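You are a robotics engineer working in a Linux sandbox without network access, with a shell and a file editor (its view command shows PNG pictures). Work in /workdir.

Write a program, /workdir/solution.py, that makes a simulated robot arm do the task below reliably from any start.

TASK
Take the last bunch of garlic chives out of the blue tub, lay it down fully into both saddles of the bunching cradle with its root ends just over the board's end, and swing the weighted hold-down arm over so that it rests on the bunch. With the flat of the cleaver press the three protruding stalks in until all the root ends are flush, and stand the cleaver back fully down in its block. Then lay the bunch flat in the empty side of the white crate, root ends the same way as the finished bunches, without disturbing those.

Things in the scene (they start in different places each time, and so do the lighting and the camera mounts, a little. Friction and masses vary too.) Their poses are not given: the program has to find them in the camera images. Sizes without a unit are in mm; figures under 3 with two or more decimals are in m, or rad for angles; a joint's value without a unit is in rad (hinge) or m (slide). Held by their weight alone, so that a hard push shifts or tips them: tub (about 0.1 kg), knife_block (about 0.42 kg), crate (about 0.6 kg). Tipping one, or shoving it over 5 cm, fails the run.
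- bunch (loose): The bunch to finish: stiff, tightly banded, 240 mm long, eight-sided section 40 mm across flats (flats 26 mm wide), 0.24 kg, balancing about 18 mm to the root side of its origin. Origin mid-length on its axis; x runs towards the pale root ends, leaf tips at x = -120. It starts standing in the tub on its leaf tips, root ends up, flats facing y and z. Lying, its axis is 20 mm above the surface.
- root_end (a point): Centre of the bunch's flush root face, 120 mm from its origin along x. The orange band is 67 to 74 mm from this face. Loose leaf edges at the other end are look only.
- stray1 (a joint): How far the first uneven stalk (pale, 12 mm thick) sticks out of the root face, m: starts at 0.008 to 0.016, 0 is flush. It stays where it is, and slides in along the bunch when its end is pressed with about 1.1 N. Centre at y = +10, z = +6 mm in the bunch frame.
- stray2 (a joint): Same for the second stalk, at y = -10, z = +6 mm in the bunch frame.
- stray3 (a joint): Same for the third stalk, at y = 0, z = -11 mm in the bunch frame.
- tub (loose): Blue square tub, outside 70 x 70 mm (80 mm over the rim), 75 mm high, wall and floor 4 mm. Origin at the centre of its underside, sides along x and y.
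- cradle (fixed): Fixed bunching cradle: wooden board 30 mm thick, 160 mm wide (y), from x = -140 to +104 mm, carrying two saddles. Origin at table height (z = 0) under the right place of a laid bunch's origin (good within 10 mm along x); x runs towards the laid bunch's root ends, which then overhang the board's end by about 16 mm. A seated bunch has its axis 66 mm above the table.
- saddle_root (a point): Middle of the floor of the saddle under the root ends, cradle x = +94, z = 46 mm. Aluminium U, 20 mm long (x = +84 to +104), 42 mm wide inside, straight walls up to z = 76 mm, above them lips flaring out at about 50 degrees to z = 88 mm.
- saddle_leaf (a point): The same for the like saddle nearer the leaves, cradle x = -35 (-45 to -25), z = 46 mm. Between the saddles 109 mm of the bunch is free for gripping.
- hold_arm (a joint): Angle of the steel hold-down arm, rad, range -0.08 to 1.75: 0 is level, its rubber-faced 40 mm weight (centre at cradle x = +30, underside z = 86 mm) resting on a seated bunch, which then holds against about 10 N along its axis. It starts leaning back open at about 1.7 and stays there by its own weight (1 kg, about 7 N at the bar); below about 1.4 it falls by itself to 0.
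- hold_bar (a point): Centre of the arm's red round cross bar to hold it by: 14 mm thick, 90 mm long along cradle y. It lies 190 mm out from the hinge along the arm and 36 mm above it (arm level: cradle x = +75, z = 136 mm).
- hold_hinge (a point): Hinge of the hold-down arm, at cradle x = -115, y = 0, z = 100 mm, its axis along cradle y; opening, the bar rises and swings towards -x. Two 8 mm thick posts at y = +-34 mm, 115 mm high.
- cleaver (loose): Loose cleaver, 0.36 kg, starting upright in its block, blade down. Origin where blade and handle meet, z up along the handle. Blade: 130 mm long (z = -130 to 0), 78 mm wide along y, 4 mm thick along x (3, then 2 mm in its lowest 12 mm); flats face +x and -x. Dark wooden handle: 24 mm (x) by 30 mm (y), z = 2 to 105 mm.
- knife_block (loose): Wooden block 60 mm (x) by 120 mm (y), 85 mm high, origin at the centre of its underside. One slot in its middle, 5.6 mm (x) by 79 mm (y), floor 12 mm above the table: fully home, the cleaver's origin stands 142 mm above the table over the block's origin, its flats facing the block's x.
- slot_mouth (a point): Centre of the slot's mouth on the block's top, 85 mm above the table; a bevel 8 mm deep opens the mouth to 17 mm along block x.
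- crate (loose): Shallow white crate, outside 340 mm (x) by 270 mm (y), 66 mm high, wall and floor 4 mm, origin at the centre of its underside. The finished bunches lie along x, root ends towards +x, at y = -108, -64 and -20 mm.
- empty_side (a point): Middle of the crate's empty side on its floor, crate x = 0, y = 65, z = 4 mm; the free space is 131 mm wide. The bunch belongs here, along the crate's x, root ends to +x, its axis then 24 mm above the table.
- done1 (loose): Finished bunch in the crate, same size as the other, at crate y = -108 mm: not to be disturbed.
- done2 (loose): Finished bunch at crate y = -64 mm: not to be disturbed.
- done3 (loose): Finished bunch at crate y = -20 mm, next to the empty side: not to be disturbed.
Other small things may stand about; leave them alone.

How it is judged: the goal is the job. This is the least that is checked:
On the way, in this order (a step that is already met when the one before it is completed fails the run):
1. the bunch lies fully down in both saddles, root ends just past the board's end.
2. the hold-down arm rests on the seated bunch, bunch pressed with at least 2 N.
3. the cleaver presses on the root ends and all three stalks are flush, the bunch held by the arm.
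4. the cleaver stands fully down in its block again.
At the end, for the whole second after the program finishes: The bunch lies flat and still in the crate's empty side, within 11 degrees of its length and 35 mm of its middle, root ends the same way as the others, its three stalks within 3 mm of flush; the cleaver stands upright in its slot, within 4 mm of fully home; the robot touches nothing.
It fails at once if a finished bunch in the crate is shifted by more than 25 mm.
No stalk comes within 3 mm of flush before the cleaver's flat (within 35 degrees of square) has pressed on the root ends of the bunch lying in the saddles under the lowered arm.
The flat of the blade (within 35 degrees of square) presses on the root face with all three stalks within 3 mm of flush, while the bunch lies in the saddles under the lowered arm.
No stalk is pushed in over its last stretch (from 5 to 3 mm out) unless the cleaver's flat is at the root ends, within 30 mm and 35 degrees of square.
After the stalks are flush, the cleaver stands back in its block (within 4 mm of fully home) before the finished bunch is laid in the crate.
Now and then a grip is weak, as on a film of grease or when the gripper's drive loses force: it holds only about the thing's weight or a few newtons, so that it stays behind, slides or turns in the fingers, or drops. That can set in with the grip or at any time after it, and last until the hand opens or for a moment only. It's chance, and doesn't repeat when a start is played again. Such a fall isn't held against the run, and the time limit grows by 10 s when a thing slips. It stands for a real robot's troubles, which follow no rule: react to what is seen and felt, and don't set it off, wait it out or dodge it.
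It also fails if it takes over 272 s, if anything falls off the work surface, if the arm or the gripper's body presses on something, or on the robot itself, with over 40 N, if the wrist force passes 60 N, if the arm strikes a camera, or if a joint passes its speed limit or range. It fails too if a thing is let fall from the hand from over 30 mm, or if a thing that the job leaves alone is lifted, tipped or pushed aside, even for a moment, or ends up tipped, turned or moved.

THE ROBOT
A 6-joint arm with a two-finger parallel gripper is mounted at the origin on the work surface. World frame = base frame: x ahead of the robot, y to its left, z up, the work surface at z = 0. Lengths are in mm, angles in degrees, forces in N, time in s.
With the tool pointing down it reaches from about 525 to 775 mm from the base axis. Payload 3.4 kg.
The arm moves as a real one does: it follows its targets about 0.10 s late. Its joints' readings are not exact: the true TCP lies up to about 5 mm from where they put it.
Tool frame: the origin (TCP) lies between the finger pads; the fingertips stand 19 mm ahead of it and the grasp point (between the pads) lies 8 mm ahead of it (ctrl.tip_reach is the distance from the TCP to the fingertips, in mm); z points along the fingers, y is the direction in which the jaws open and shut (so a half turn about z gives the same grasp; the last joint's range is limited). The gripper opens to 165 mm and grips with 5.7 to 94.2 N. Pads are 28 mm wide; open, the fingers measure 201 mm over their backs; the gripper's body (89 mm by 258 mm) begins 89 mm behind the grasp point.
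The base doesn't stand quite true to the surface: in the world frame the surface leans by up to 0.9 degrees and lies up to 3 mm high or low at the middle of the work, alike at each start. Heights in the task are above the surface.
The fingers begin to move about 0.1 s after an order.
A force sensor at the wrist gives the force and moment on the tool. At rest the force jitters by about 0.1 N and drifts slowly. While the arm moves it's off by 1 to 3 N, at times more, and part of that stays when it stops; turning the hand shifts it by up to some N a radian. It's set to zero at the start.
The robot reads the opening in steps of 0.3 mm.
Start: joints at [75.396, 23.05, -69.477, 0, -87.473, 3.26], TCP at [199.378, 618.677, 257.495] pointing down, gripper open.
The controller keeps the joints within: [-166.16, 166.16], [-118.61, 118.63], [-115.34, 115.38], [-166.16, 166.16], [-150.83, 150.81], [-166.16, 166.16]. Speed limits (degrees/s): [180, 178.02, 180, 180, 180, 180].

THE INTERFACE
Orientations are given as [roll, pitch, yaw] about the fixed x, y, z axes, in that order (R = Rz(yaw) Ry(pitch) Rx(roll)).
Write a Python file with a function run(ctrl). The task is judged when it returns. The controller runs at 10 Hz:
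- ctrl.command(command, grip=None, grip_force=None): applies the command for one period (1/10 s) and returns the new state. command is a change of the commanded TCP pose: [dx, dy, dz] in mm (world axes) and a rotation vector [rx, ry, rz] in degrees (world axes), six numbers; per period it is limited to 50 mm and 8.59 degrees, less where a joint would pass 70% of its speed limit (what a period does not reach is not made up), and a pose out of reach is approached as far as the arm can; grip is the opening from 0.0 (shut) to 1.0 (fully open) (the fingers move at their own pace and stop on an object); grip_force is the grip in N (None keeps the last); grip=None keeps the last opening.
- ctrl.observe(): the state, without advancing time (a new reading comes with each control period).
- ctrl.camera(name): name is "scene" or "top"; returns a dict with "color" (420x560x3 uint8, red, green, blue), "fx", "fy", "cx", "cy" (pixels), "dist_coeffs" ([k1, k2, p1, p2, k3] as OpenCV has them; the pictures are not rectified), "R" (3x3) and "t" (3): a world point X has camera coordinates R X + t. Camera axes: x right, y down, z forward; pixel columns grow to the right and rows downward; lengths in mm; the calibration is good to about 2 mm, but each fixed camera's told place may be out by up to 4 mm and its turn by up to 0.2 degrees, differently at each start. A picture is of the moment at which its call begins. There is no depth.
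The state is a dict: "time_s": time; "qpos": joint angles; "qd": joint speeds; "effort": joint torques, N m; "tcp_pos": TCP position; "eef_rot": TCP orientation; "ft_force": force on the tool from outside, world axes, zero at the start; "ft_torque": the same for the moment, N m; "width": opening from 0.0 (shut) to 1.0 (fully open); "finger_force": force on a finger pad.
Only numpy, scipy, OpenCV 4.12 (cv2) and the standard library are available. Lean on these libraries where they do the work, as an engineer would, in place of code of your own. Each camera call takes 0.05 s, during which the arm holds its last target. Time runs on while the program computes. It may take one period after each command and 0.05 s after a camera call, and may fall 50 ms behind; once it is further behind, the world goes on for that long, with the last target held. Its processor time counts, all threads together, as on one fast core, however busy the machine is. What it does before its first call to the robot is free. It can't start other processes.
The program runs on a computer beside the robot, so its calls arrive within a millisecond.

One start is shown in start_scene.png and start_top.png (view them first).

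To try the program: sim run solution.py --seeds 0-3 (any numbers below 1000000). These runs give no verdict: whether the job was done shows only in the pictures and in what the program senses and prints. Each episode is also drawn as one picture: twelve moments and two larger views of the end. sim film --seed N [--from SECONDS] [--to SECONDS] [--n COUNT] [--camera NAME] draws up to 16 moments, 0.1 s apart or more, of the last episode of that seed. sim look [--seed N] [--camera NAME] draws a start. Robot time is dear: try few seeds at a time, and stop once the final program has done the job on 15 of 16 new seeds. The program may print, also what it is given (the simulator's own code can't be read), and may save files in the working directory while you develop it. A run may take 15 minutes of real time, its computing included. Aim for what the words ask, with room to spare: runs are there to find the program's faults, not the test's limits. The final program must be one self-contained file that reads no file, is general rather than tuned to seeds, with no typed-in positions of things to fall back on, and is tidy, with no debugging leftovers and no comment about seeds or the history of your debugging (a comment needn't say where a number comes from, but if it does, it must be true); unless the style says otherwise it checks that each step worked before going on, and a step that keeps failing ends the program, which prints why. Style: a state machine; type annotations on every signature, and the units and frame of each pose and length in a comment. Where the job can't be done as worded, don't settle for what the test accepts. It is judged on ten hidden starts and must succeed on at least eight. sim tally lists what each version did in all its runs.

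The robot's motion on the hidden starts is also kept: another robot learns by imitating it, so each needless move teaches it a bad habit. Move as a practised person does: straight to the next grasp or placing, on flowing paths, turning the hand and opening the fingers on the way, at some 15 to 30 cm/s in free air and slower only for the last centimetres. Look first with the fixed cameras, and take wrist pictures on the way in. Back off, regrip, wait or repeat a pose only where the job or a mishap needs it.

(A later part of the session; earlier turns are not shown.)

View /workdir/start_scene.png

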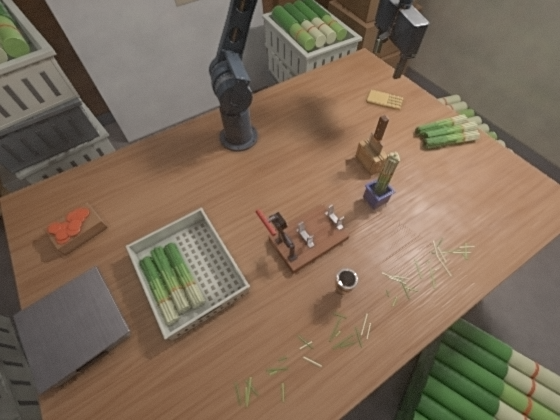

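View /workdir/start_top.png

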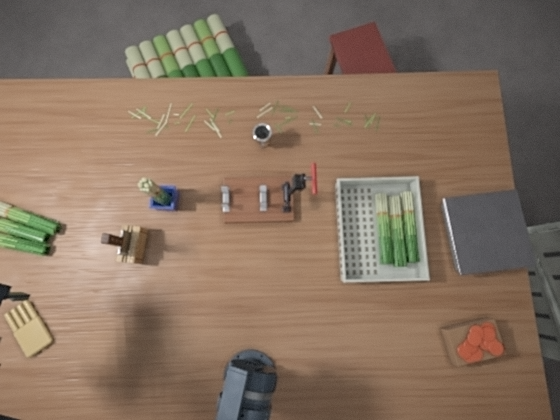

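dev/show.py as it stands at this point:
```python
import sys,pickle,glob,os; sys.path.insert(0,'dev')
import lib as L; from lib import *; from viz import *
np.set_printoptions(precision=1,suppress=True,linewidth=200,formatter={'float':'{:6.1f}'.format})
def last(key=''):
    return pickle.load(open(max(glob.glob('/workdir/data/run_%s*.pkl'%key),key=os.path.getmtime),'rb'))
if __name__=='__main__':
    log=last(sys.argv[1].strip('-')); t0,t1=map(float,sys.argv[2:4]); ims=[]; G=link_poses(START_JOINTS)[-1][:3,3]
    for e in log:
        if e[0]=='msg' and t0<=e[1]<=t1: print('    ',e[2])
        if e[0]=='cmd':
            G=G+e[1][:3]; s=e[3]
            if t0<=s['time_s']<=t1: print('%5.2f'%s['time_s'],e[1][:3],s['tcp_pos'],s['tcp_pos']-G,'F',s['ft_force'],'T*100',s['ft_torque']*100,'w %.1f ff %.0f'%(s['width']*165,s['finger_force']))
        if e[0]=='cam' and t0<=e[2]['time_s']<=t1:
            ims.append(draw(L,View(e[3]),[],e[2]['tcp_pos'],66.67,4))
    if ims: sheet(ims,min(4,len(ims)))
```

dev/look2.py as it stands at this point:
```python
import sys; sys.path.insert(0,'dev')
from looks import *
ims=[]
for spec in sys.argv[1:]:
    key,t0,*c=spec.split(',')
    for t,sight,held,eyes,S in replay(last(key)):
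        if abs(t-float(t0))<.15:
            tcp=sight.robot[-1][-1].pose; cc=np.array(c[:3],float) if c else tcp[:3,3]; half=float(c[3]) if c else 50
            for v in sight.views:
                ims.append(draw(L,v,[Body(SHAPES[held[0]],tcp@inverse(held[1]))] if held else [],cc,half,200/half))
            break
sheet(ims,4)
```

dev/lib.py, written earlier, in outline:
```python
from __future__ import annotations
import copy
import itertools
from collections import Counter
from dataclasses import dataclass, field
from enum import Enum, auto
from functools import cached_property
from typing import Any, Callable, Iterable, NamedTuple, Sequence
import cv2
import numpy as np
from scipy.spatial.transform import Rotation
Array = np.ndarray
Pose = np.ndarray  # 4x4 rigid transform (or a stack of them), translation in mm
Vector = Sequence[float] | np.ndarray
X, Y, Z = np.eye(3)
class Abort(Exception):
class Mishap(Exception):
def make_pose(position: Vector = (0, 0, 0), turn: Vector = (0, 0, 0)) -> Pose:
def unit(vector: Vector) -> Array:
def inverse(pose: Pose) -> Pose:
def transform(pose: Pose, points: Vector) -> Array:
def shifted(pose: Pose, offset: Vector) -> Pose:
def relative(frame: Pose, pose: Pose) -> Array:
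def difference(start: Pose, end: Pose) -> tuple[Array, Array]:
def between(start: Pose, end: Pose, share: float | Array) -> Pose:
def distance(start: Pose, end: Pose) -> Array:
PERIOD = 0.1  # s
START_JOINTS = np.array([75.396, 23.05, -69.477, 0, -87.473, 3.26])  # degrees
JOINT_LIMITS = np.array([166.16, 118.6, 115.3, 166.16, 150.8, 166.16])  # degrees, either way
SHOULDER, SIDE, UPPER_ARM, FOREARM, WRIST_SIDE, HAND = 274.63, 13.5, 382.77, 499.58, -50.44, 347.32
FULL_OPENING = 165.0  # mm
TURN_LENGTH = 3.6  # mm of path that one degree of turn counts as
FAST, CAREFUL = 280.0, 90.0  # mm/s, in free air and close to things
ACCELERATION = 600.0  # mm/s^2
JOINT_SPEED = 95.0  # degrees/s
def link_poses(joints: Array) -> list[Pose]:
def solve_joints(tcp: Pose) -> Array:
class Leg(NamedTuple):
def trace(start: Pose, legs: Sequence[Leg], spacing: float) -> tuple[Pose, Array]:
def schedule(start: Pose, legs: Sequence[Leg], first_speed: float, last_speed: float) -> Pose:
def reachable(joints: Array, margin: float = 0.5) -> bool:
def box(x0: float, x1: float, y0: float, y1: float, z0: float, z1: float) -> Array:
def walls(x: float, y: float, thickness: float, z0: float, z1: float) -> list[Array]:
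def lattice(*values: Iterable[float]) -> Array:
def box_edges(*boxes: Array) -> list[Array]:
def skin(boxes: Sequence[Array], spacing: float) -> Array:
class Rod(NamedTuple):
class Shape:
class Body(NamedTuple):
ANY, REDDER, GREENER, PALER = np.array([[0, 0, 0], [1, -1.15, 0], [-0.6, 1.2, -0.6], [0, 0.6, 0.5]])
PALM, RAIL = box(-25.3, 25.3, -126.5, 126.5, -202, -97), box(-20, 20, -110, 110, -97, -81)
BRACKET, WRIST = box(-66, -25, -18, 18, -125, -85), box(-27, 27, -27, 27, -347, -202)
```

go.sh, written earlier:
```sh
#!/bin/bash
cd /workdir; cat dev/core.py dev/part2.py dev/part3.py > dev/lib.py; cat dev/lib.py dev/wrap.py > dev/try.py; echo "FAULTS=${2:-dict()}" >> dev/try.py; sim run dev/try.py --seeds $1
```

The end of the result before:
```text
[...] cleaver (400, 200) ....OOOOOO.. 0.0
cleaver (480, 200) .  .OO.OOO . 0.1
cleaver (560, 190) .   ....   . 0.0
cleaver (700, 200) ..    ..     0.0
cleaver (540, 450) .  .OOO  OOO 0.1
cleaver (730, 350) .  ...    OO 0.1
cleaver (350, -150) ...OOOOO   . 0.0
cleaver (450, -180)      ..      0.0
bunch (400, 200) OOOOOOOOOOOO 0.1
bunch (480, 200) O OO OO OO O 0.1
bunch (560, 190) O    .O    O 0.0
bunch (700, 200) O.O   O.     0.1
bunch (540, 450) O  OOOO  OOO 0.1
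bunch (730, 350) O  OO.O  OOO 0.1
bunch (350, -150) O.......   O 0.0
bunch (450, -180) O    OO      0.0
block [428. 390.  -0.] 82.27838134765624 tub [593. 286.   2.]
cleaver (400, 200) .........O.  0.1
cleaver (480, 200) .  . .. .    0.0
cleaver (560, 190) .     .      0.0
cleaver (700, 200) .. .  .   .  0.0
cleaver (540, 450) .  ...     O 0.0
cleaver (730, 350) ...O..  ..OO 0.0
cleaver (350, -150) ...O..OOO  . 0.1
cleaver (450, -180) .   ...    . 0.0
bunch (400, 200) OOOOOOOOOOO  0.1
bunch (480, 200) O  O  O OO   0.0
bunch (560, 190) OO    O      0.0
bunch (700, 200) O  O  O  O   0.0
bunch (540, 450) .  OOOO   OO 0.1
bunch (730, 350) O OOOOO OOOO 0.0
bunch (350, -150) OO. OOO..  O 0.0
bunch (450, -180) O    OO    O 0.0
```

```bash
cd /workdir; dev/go.sh 0,2,4,5 "{'89370':[('SHEATHE_CLEAVER1',0,9,12,30,0)],'102396':[('PRESS_STALKS1',0,4,7,30,0)],'78686':[('PRESS_STALKS1',0,7,8,24.2,0)],'83227':[('SEAT_BUNCH1',0,5,6,40.3,0),('RAISE_ARM1',1,8,10,100,0)]}" 2>&1 | grep -v -e see_shove -e band -e choice
```

```text
seed 0: ran (76.18 s, 5.08 s of it while the program computed)
  peaks (forces smoothed over 0.04 s; joint_speed as a share of its limit): {'wrist_N': 25.89, 'joint_speed': 0.31}
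  printed:
      0.0 == SURVEY
      0.0 == TAKE_BUNCH
      6.2 close 39.8 45.0 [0.2 0.3 0.1]
      6.9 inhand bunch 0.93 +0.03 [-5.6 -1.2  6.5] False
      6.9 == SEAT_BUNCH
      9.6 inhand bunch 2.66 +-0.00 [0.  4.3 1.9] False
     11.2 sunk [24.3 -0.2  5.9] [-0.  0. -0.] [ 1.5 -0.9  0.7]
     11.9 slid 4.4 -0.6 0.8 [7.2 0.3 4.6]
     12.1 == LOWER_ARM
     14.0 see_bunch 0.72 1.0
     15.1 close 89.8 14.0 [-3.7 -2.1  2.8]
     18.4 lowered True 2.2 [-6.1  4.4 10.4]
     18.6 == TAKE_CLEAVER
     22.5 close 23.6 79.0 [0.3 0.4 0.2]
     23.6 inhand cleaver 4.02 +-0.15 [-9.9  1.6 -1. ] False
     23.6 drawn 42.3
     23.6 == PRESS_STALKS
     25.1 inhand cleaver 2.13 +-0.00 [5.  0.5 0.5] False
     27.3 pressed True -0.1 -8.0
     27.3 == SHEATHE_CLEAVER
     28.1 STAGED FAULT SHEATHE_CLEAVER1
    SHEATHE_CLEAVER: the thing slipped out of the fingers
     28.6 == RECOVER
     31.4 search cleaver 0.35
     31.4 == TAKE_CLEAVER
     36.0 close 0.5 1.0 [ 0.9  0.5 -0.4]
    TAKE_CLEAVER: the fingers closed on 1 mm instead of 30 mm
     36.0 == RECOVER
     39.1 search cleaver 0.31
     39.1 == TAKE_CLEAVER
     43.2 close 0.5 0.0 [ 0.2  0.  -0.3]
    TAKE_CLEAVER: the fingers closed on 1 mm instead of 30 mm
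     43.2 == RECOVER
     46.1 search cleaver 0.32
     46.1 == TAKE_CLEAVER
     50.2 close 0.5 0.0 [ 0.2 -0.3  0.1]
    TAKE_CLEAVER: the fingers closed on 1 mm instead of 30 mm
     50.2 == RECOVER
     53.1 search cleaver 0.32
     53.1 == TAKE_CLEAVER
     57.3 close 0.5 0.0 [-0.1 -0.2 -0.3]
    TAKE_CLEAVER: the fingers closed on 1 mm instead of 30 mm
     57.3 == RECOVER
     60.2 search cleaver 0.32
     60.2 == TAKE_CLEAVER
     64.4 close 0.5 0.0 [-0.1  0.   0.3]
    TAKE_CLEAVER: the fingers closed on 1 mm instead of 30 mm
     64.4 == RECOVER
     67.3 search cleaver 0.32
     67.3 == TAKE_CLEAVER
     71.4 close 0.5 0.0 [0.1 0.2 0. ]
    TAKE_CLEAVER: the fingers closed on 1 mm instead of 30 mm
     71.4 == RECOVER
     74.3 search cleaver 0.32
     74.3 == TAKE_CLEAVER
    Stopped: TAKE_CLEAVER was tried 7 times; the last trouble was that the fingers closed on 1 mm instead of 30 mm
    log 89370
seed 2: ran (31.0 s, 1.9 s of it while the program computed)
  peaks (forces smoothed over 0.04 s; joint_speed as a share of its limit): {'wrist_N': 23.87, 'joint_speed': 0.32}
  printed:
      0.0 == SURVEY
      0.0 == TAKE_BUNCH
      6.8 close 39.8 44.9 [ 0.3 -0.1  0.5]
      7.5 inhand bunch 0.84 +-0.00 [ 3.1 -7.2  5.6] False
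      7.5 == SEAT_BUNCH
      9.9 inhand bunch 2.94 +-0.00 [1.2 3.8 1.9] False
     11.5 sunk [24.7 -0.2  5.5] [-0.  -0.  -0.1] [ 4.2 -0.7  1.3]
     12.5 slid -0.1 -0.4 2.8 [2.  1.3 6.6]
     12.7 == LOWER_ARM
     14.6 see_bunch 0.75 2.0
     15.7 close 89.8 14.0 [-2.9 -2.5  2.8]
     19.2 lowered True 1.3 [-7.4  1.4  1.4]
     19.4 == TAKE_CLEAVER
     23.3 close 23.6 79.9 [0.1 0.6 0.6]
    The cleaver did not come along; gripping it again.
     24.6 close 23.6 80.0 [ 0.1 -0.2  0.4]
     25.7 inhand cleaver 2.92 +-0.00 [ 0.9  0.3 -0.4] False
     25.7 drawn 24.2
     25.7 == PRESS_STALKS
     26.1 STAGED FAULT PRESS_STALKS1
    PRESS_STALKS: the thing slipped out of the fingers
     26.6 == RECOVER
     29.1 search cleaver 0.45
     29.1 == TAKE_CLEAVER
    Stopped: there is no way to take hold of the cleaver where it is
    log 102396
seed 4: ran (56.07 s, 1.87 s of it while the program computed)
  peaks (forces smoothed over 0.04 s; joint_speed as a share of its limit): {'wrist_N': 21.94, 'joint_speed': 0.33}
  printed:
      0.0 == SURVEY
      0.0 == TAKE_BUNCH
      5.3 close 40.6 44.9 [-0.5  0.2  1.6]
      6.0 inhand bunch 0.88 +0.01 [-1.3  1.2 -5.6] False
      6.0 == SEAT_BUNCH
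     10.1 inhand bunch 2.72 +0.00 [-0.7  3.1  2.7] False
     11.7 sunk [24.3  0.1  5.3] [ 0.1 -0.  -0.2] [4.4 0.  1.2]
     13.1 slid -0.5 -0.5 0.2 [-7.2  3.8  8. ]
     13.3 == LOWER_ARM
     15.2 see_bunch 0.65 -2.0
     16.3 close 89.8 14.0 [-4.8  1.1  0.9]
     19.7 lowered True 2.1 [-5.3  2.7  7.6]
     19.9 == TAKE_CLEAVER
     23.6 close 23.6 79.6 [-0.  -0.7  1.1]
    The cleaver did not come along; gripping it again.
     24.9 close 23.6 80.0 [0.1 0.2 0.4]
     26.0 inhand cleaver 3.03 +0.02 [ 1.5 -5.3 -3.5] False
     26.0 drawn 34.9
     26.0 == PRESS_STALKS
     26.7 STAGED FAULT PRESS_STALKS1
     27.4 inhand cleaver 1.70 +0.30 [-22.4  -0.5  -0.7] True
     27.9 inhand cleaver 2.07 +0.00 [0. 0. 0.] False
     30.0 pressed True -0.1 -7.8
     30.0 == SHEATHE_CLEAVER
     31.6 inhand cleaver 2.86 +0.02 [-7.4 -3.9 -3. ] False
     32.9 entered 59.5 [-0.2  1.1  0.7]
     34.0 home 6.0 [ 0.7 -1.4 14.4]
    SHEATHE_CLEAVER: the cleaver may not be fully home
     34.2 == RECOVER
     36.5 == RAISE_ARM
     40.5 close 89.8 14.0 [-5.5  1.1  5.2]
     43.9 == TAKE_BUNCH
     47.0 close 39.8 44.9 [-0.2 -0.1  0.1]
     47.9 inhand bunch 2.64 +0.02 [ -2.7 -13.1  -5.8] False
     47.9 == PACK_BUNCH
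     51.7 inhand bunch 0.81 +0.00 [-3.   3.3  0.8] False
     53.5 packed [ 0.  -0.1  0.1]
     54.7 see_bunch 0.30 -9.0
    log 78686
seed 5: stopped at 15.03 s: the arm or the gripper's body pressed on something with over 40 N (arm wrist2 on cleaver_c3) (15.03 s, 1.78 s of it while the program computed)
  peaks (forces smoothed over 0.04 s; joint_speed as a share of its limit): {'wrist_N': 16.77, 'joint_speed': 0.24}
  printed:
      0.0 == SURVEY
      0.0 == TAKE_BUNCH
      5.8 close 39.8 45.0 [ 0.3 -0.6  0.7]
      6.5 inhand bunch 0.75 +0.07 [-5.  -6.1 -7.2] False
      6.5 == SEAT_BUNCH
      7.0 STAGED FAULT SEAT_BUNCH1
      9.4 inhand bunch 2.26 +0.32 [-38.9 -13.   -3.4] True
     10.1 inhand bunch 2.62 +0.00 [7.3 0.  0. ] True
     10.4 inhand bunch 2.67 +-0.00 [1.2 2.4 2.7] False
     14.5 sunk [22.2 -1.7 42.7] [-0.6  0.3  0.1] [ 1.5 -0.7 11. ]
     14.6 slid 22.3 -1.7 42.7 [ 1.5 -0.6 11. ]
    SEAT_BUNCH: the bunch does not lie in the saddles as it should
     14.8 == RECOVER
    log 83227
seed 0 drawn, picture: /workdir/pics/film_58_0.png
seed 2 drawn, picture: /workdir/pics/film_58_2.png
seed 4 drawn, picture: /workdir/pics/film_58_4.png
seed 5 drawn, picture: /workdir/pics/film_58_5.png
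4 run
```

```bash
cd /workdir; python3 dev/show.py 102396 23.0 25.0| cut -c1-175; python3 dev/show.py 78686 23.4 24.2 | cut -c1-175; python3 dev/show.py 83227 10.3 15.2 | awk 'NR%2' | grep -v corrected| cut -c1-175; python3 dev/look2.py 89370,31.4,580,250,20,100 102396,29.1,560,250,20,100 83227,9.4 83227,10.4
```

View /workdir/pics/za.png

View /workdir/pics/film_58_5.png

```text
23.09 [   0.0    0.0    0.0] [ 443.5  350.3  190.3] [  -0.5    0.7    0.1] F [  -2.1   -1.0    0.3] T*100 [   0.7   -2.0   -3.8] w 43.7 ff 0
23.19 [   0.0    0.0    0.0] [ 443.5  350.4  190.3] [  -0.5    0.8    0.1] F [  -2.9   -0.7    0.5] T*100 [  12.4    8.3   -3.9] w 23.6 ff 80
23.29 [   0.0    0.7   -0.0] [ 443.6  350.4  190.3] [  -0.5    0.0    0.1] F [  -2.4   -0.8    0.7] T*100 [  11.7    5.5   -4.5] w 23.6 ff 80
     close 23.6 79.9 [0.1 0.6 0.6]
23.39 [  -0.0    0.0    3.1] [ 443.5  350.4  190.2] [  -0.5    0.0   -3.1] F [  -2.5   -1.8    0.8] T*100 [ -29.9    3.8    3.5] w 23.9 ff 26
23.49 [   0.0    0.0    0.0] [ 443.5  350.3  190.2] [  -0.5   -0.0   -3.1] F [  -2.5   -2.0    0.9] T*100 [ -27.4    3.7    2.2] w 23.9 ff 14
23.59 [   0.0    0.0    0.0] [ 443.5  350.4  190.2] [  -0.5    0.0   -3.1] F [  -2.3   -1.9    0.9] T*100 [ -27.2    4.1    2.8] w 23.9 ff 14
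23.69 [   0.0    0.0    0.0] [ 443.4  350.2  190.5] [  -0.7   -0.2   -2.8] F [  -2.2   -1.2   -0.9] T*100 [   1.0   -4.3   -2.7] w 23.9 ff 14
23.79 [   0.0   -0.0   -1.6] [ 443.5  350.3  191.3] [  -0.6   -0.0   -0.5] F [  -2.6   -1.6   -0.6] T*100 [ -15.9    5.1   -0.7] w 23.9 ff 14
23.89 [   0.0   -0.0   -1.0] [ 443.6  350.3  191.3] [  -0.5   -0.0    0.6] F [  -2.6   -1.9   -0.6] T*100 [ -20.8    5.0   -0.3] w 23.9 ff 14
23.99 [   0.0   -0.0   -1.0] [ 443.6  350.3  191.4] [  -0.5    0.0    1.6] F [  -2.6   -1.9   -0.7] T*100 [ -20.4    4.8   -0.2] w 23.9 ff 14
24.09 [   0.0    0.0    0.0] [ 443.5  350.3  190.8] [  -0.6   -0.0    1.1] F [  -2.2   -1.4    1.6] T*100 [  -9.6   -2.4   -0.3] w 23.9 ff 14
24.19 [   0.0    0.0    0.0] [ 443.5  350.3  190.4] [  -0.6   -0.1    0.7] F [  -2.0   -1.2    0.3] T*100 [   0.8   -2.0   -3.1] w 36.2 ff 0
24.29 [  -0.0    0.0    0.4] [ 443.5  350.3  190.4] [  -0.6   -0.1    0.2] F [  -2.2   -1.0    0.3] T*100 [   0.4   -1.7   -2.7] w 39.5 ff 0
24.39 [   0.0    0.0    0.0] [ 443.5  350.3  190.4] [  -0.6   -0.1    0.2] F [  -2.1   -1.2    0.2] T*100 [  -0.1   -1.3   -3.1] w 39.8 ff 0
24.49 [   0.0    0.0    0.0] [ 443.4  350.3  190.4] [  -0.6   -0.0    0.2] F [  -2.0   -1.0    0.8] T*100 [  23.8    0.3    0.3] w 23.9 ff 17
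24.59 [   0.0    0.0    0.0] [ 443.4  350.3  190.4] [  -0.6   -0.1    0.2] F [  -2.1   -1.2    0.7] T*100 [  -1.8   -2.5   -3.1] w 23.6 ff 80
     close 23.6 80.0 [ 0.1 -0.2  0.4]
24.69 [  -0.0    0.0    3.1] [ 443.5  350.3  190.4] [  -0.6   -0.1   -3.0] F [  -2.1   -1.3    0.7] T*100 [  -0.9   -1.1   -2.9] w 23.6 ff 80
24.79 [  -0.1    0.0    6.0] [ 443.7  350.5  190.7] [  -0.3    0.1   -8.6] F [  -2.6   -2.8   -4.4] T*100 [ -41.4   10.4   -0.8] w 23.6 ff 80
24.89 [  -0.1    0.0    7.0] [ 444.1  350.8  194.4] [   0.1    0.4  -11.9] F [  -1.7   -0.9   -3.9] T*100 [   0.2   -1.8   -3.4] w 23.6 ff 80
24.99 [  -0.1    0.0    7.0] [ 443.8  350.5  201.1] [  -0.1    0.1  -12.2] F [  -2.1   -0.3   -4.3] T*100 [  -1.0   -0.4   -3.1] w 23.6 ff 80
23.48 [   0.0    0.0    0.0] [ 617.6  290.2  192.2] [  -0.3    0.8    0.1] F [  -0.6    3.5    2.5] T*100 [ -48.8   -4.8   -4.2] w 23.6 ff 80
23.57 [   0.0    0.8   -0.0] [ 617.7  290.3  192.2] [  -0.3    0.0    0.1] F [   0.3    4.1    1.0] T*100 [ -12.6   -1.4   -3.7] w 23.6 ff 80
     close 23.6 79.6 [-0.  -0.7  1.1]
23.68 [  -0.0    0.0    3.1] [ 617.6  290.4  192.2] [  -0.3    0.1   -3.0] F [  -0.5    6.0    0.2] T*100 [  55.5    1.1   -2.5] w 23.9 ff 45
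23.77 [   0.0    0.0    0.0] [ 617.7  290.3  192.2] [  -0.3    0.1   -3.0] F [   0.3    5.7    0.3] T*100 [  49.3   -4.4   -2.1] w 23.9 ff 13
23.88 [   0.0    0.0    0.0] [ 617.7  290.3  192.2] [  -0.3    0.1   -3.0] F [   0.3    5.6    0.4] T*100 [  48.8   -3.5   -2.9] w 23.9 ff 12
23.98 [   0.0    0.0    0.0] [ 617.8  290.4  192.6] [  -0.1    0.1   -2.6] F [   0.3    5.3   -1.2] T*100 [  43.0   -1.7   -3.0] w 23.9 ff 12
24.07 [   0.0   -0.0   -1.5] [ 617.7  290.3  193.5] [  -0.2    0.1   -0.2] F [   0.3    5.5   -0.7] T*100 [  44.4    1.7   -1.2] w 23.9 ff 12
24.18 [   0.0   -0.0   -1.0] [ 617.8  290.4  193.5] [  -0.2    0.1    0.8] F [  -0.0    5.4   -0.5] T*100 [  44.7    3.1   -1.8] w 23.9 ff 12
10.33 [  -0.3   -4.0    0.9] [ 607.3  103.6  117.3] [   0.2    4.4   -2.1] F [   3.0   -0.4   -2.6] T*100 [ 132.8  -25.2    8.6] w 39.8 ff 45
     fix top [611.7 185.9 204.5] [0.4 0. ] 3.4 103
10.68 [   0.6   -0.2   -6.9] [ 606.0   97.8  117.7] [  -1.5    2.0    6.1] F [   2.5   -0.4   -3.3] T*100 [ 131.5  -23.1    6.4] w 39.8 ff 45
10.88 [   0.6   -0.2   -6.6] [ 609.3   96.9  108.7] [   0.5    1.6   12.0] F [   2.8   -0.9   -2.3] T*100 [ 127.4  -24.8    8.9] w 39.8 ff 45
11.08 [  -0.1    0.0    0.3] [ 610.8   93.8  103.3] [   1.8   -1.4   10.5] F [  -2.1   -3.4    9.3] T*100 [ -99.8   60.5  -75.6] w 39.8 ff 51
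11.28 [  -0.3    0.0    0.2] [ 610.8   93.7  103.2] [   2.5   -1.5   10.1] F [  -2.8   -2.9   10.6] T*100 [-112.1   71.4  -81.8] w 39.8 ff 51
11.48 [  -0.4    0.0    0.2] [ 610.9   93.8  103.2] [   3.3   -1.6    9.8] F [  -3.3   -3.1   11.2] T*100 [-123.1   81.9  -91.6] w 39.8 ff 52
11.68 [  -0.3    0.0    0.3] [ 610.9   93.6  103.1] [   4.1   -1.8    9.2] F [  -2.7   -2.0   10.2] T*100 [ -87.0   70.2  -81.3] w 39.8 ff 51
11.88 [  -0.2    0.0    0.1] [ 610.9   93.5  102.9] [   4.7   -2.0    8.7] F [  -0.3   -1.3   12.4] T*100 [-105.8   26.1  -44.0] w 39.8 ff 51
12.08 [  -0.0    0.0    0.3] [ 610.8   93.4  102.9] [   4.8   -2.0    8.1] F [   1.6   -0.7   12.9] T*100 [-106.6   -4.9  -16.2] w 39.8 ff 51
12.28 [  -0.0    0.0    0.3] [ 610.8   93.4  102.9] [   4.8   -2.0    7.6] F [   2.3   -0.8   12.0] T*100 [ -93.8  -17.6   -6.4] w 39.8 ff 51
12.48 [  -0.0    0.0    0.2] [ 610.8   93.4  102.9] [   4.8   -2.0    7.1] F [   2.7   -0.7   11.2] T*100 [ -80.8  -26.0    1.0] w 39.8 ff 51
12.68 [  -0.0    0.0    0.2] [ 610.7   93.4  102.9] [   4.7   -2.1    6.8] F [   3.4   -0.6   10.3] T*100 [ -63.5  -39.5   12.1] w 39.8 ff 50
12.88 [  -0.0    0.0    0.1] [ 610.7   93.4  103.0] [   4.7   -2.1    6.5] F [   3.7   -0.5    9.9] T*100 [ -56.0  -44.8   16.8] w 39.8 ff 50
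13.08 [  -0.0    0.0    0.1] [ 610.7   93.3  103.0] [   4.7   -2.1    6.2] F [   4.2   -0.5    9.4] T*100 [ -50.1  -49.8   21.7] w 39.8 ff 50
13.28 [  -0.0    0.0    0.1] [ 610.7   93.4  103.0] [   4.7   -2.1    6.0] F [   4.4   -0.6    8.9] T*100 [ -43.9  -53.9   25.6] w 39.8 ff 49
13.48 [   0.0    0.0    0.1] [ 610.7   93.4  103.0] [   4.7   -2.1    5.9] F [   4.5   -0.5    8.5] T*100 [ -38.8  -56.9   28.4] w 39.8 ff 49
13.68 [   0.0   -0.0    0.1] [ 610.7   93.4  103.0] [   4.7   -2.1    5.7] F [   4.6   -0.7    8.5] T*100 [ -36.8  -57.4   28.9] w 39.8 ff 49
13.88 [   0.0   -0.0    0.1] [ 610.7   93.4  103.0] [   4.6   -2.1    5.6] F [   4.5   -0.6    8.3] T*100 [ -35.7  -58.4   29.2] w 39.8 ff 49
14.08 [   0.0   -0.0    0.1] [ 610.7   93.4  103.0] [   4.6   -2.1    5.5] F [   4.6   -0.7    8.0] T*100 [ -34.0  -57.9   29.9] w 39.8 ff 49
14.28 [   0.0   -0.0    0.0] [ 610.7   93.4  103.0] [   4.6   -2.1    5.4] F [   4.6   -0.8    7.9] T*100 [ -33.6  -57.2   28.6] w 39.8 ff 49
14.48 [   0.0   -0.0    0.0] [ 610.7   93.4  103.0] [   4.6   -2.1    5.3] F [   4.6   -0.8    8.1] T*100 [ -33.0  -58.0   29.4] w 39.8 ff 49
14.58 [   0.0    0.0    0.0] [ 610.7   93.4  103.0] [   4.6   -2.1    5.4] F [   4.6   -0.7    8.1] T*100 [ -33.3  -58.2   29.1] w 39.8 ff 49
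14.68 [   0.0    0.0    0.0] [ 610.7   93.4  103.0] [   4.6   -2.1    5.3] F [   4.5   -0.8    8.1] T*100 [ -32.8  -58.1   29.4] w 39.8 ff 49
     == RECOVER
14.98 [   0.0    0.0    0.0] [ 610.4   93.2  102.5] [   4.3   -2.2    4.8] F [   2.9   -0.5    0.2] T*100 [  79.1  -18.6    7.3] w 75.5 ff 0
```

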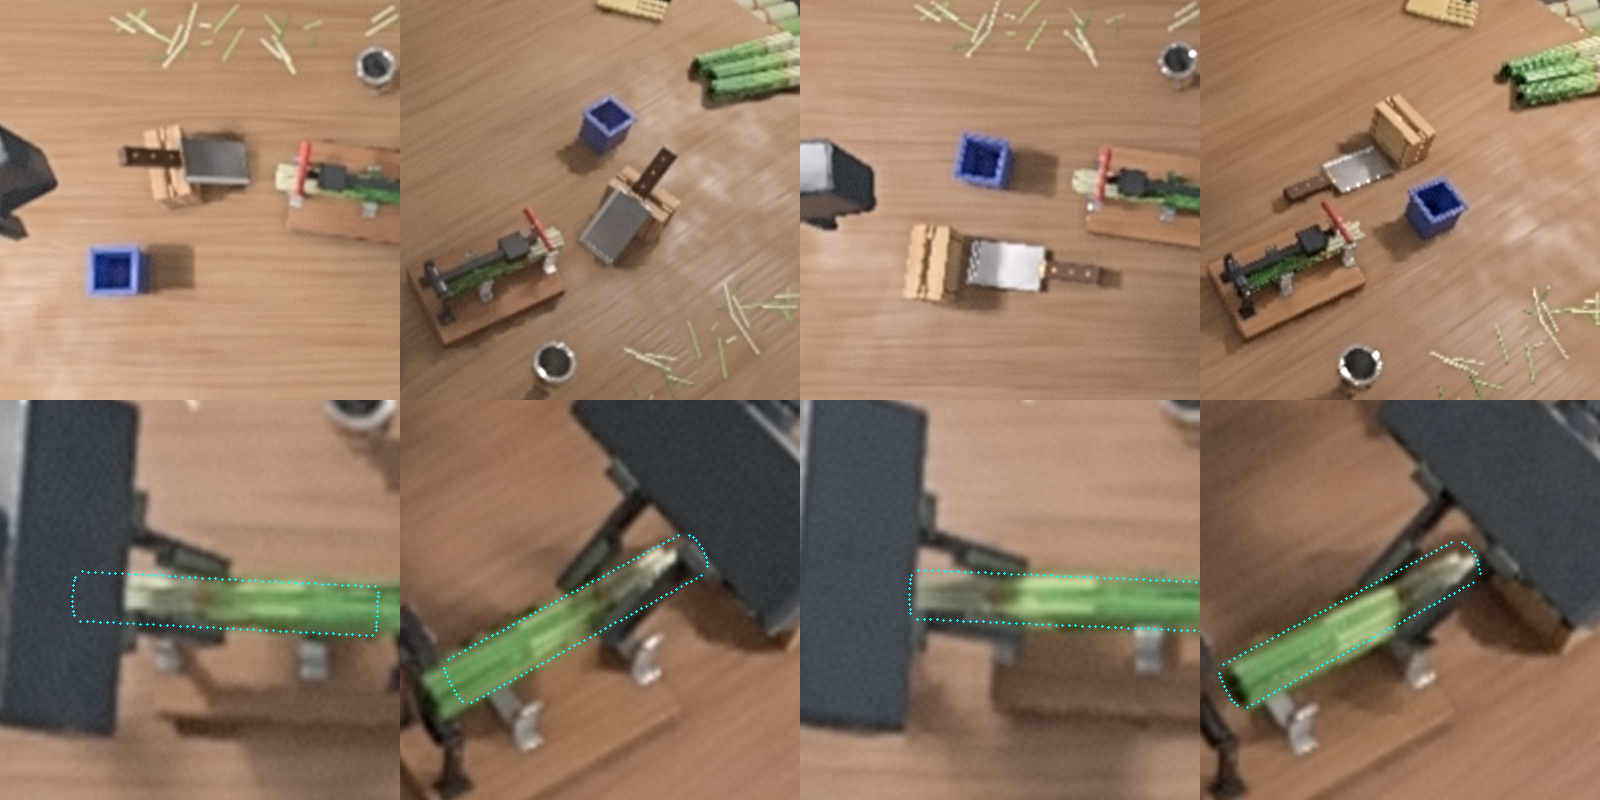

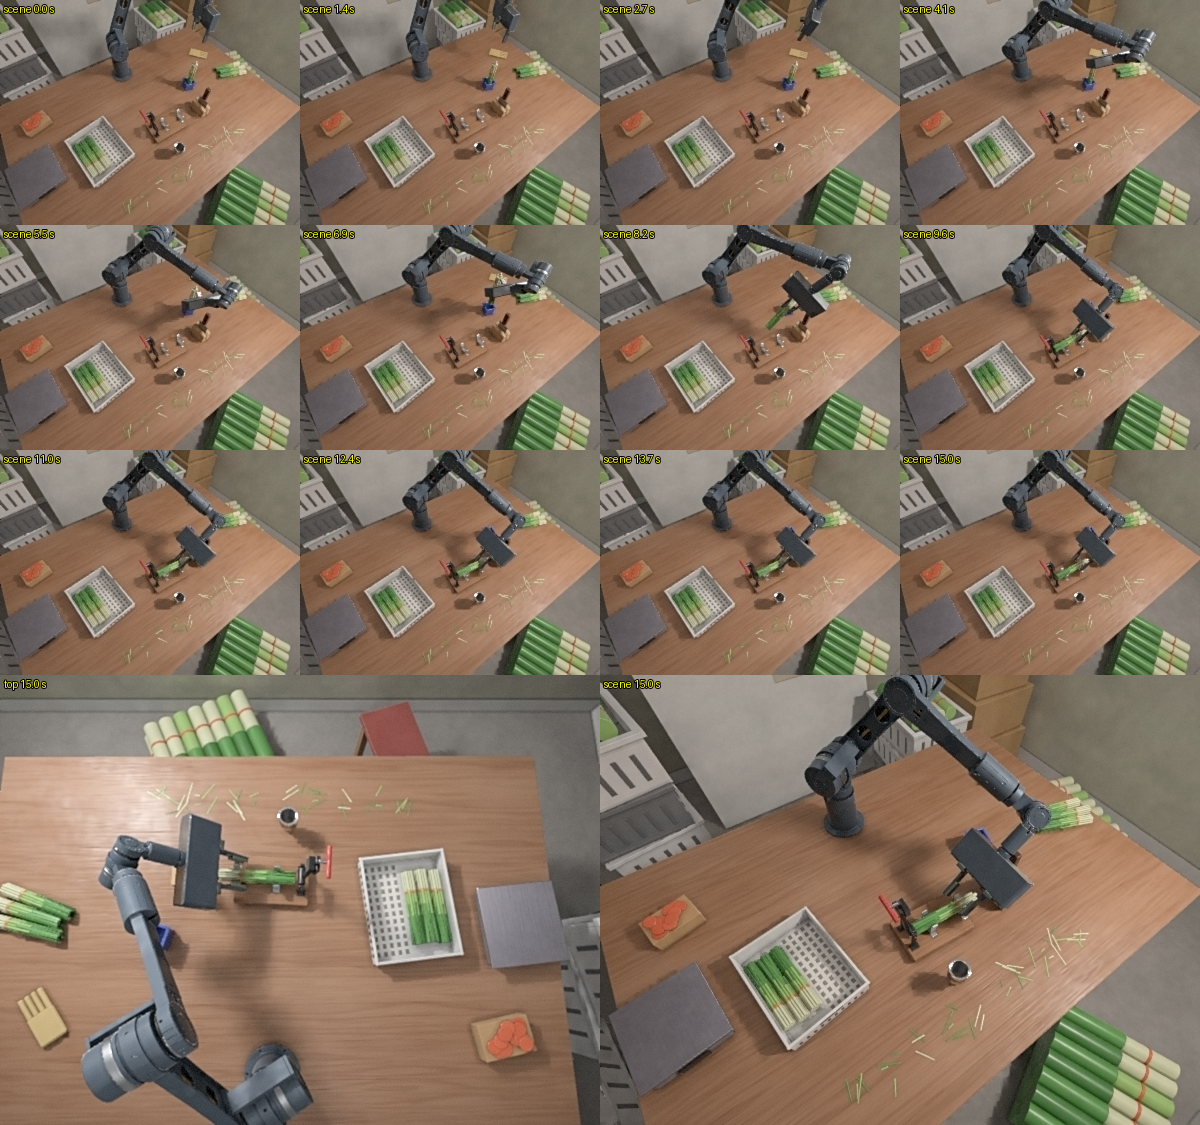

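```bash
cd /workdir; cat > dev/t5.py <<'E'
import sys,pickle,time; sys.path.insert(0,'dev')
import lib as L; from lib import *
C=SURFACE@make_pose([600,0,0],90*Z)
for place in (3,18,36):
    print(place,[ '%d: %.1f/%.1f'%(t,*[clearance(transform(C@make_pose(s*X)@SEATED@grip_at(place*X,t,0),skin(finger_boxes(40),3)),[Body(CRADLE,C)]) for s in (24,0)]) for t in (-15,0,15,20,27,34,40,46)])
class Fake:
    def __init__(s,d): s.d=d
    def observe(s): return dict(qpos=START_JOINTS,width=1,ft_force=np.zeros(3),ft_torque=np.zeros(3),finger_force=0,time_s=0)
    def camera(s,n): return s.d[n][0]
for i in range(20):
    j=Job(Fake(pickle.load(open('data/start_%02d.pkl'%i,'rb')))); j.survey(); T=j.poses['cradle']@make_pose(SLIDE*X)@SEATED
    g,o=j.choose('bunch',STANDING_GRASPS,100,T); pick=j.poses['bunch']@g.turn@g.grip; oth=j.obstacles('bunch')
    print(i,g.cost,'place %.0f tilt %.0f'%(transform(g.grip,[8*Z])[0,0],np.degrees(np.arccos(-g.grip[2,2]))),'pick %.0f'%room(pick[None],NO_AXES,j.obstacles()),'place %.0f'%room((T@g.grip)[None],NO_AXES,oth),'vs cleaver %.0f %.0f'%tuple(room(P[None],NO_AXES,[Body(CLEAVER,j.poses['cleaver']),Body(BLOCK,j.poses['block'])]) for P in (pick,T@g.grip)))
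E
python3 dev/t5.py
```

```text
3 ['-15: 22.0/8.9', '0: 25.0/15.0', '15: 22.0/12.6', '20: 21.2/12.0', '27: 20.3/11.4', '34: 19.6/11.1', '40: 17.8/11.0', '46: 12.3/11.1']
18 ['-15: 22.0/22.0', '0: 25.0/25.0', '15: 22.0/22.0', '20: 19.6/21.2', '27: 15.4/20.3', '34: 10.7/19.6', '40: 6.3/19.2', '46: 2.0/18.5']
36 ['-15: 8.6/22.0', '0: 11.0/25.0', '15: 5.2/22.0', '20: 2.7/21.2', '27: 0.1/20.3', '34: 0.0/15.7', '40: 0.0/11.0', '46: 0.0/6.0']
0 0.0 place 18 tilt 27 pick 28 place 48 vs cleaver 28 51
1 0.0 place 18 tilt 27 pick 27 place 48 vs cleaver 60 60
2 0.0 place 18 tilt 27 pick 33 place 48 vs cleaver 60 60
3 0.0 place 18 tilt 27 pick 33 place 48 vs cleaver 60 60
4 0.0 place 18 tilt 27 pick 33 place 33 vs cleaver 60 33
5 26.0 place 18 tilt 40 pick 9 place 19 vs cleaver 31 19
6 0.0 place 18 tilt 27 pick 33 place 48 vs cleaver 60 60
7 0.0 place 18 tilt 27 pick 33 place 48 vs cleaver 60 60
8 26.0 place 18 tilt 40 pick 9 place 12 vs cleaver 20 12
9 0.0 place 18 tilt 27 pick 33 place 48 vs cleaver 60 60
10 14.0 place 18 tilt 34 pick 20 place 23 vs cleaver 28 23
11 0.0 place 18 tilt 27 pick 33 place 48 vs cleaver 60 60
12 0.0 place 18 tilt 27 pick 33 place 48 vs cleaver 60 60
13 0.0 place 18 tilt 27 pick 33 place 48 vs cleaver 60 56
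14 0.0 place 18 tilt 27 pick 33 place 48 vs cleaver 60 60
15 0.0 place 18 tilt 27 pick 25 place 48 vs cleaver 25 51
16 0.0 place 18 tilt 27 pick 33 place 48 vs cleaver 60 60
17 0.0 place 18 tilt 27 pick 33 place 48 vs cleaver 60 60
18 0.0 place 18 tilt 27 pick 29 place 48 vs cleaver 60 60
19 0.0 place 18 tilt 27 pick 33 place 48 vs cleaver 60 60
```

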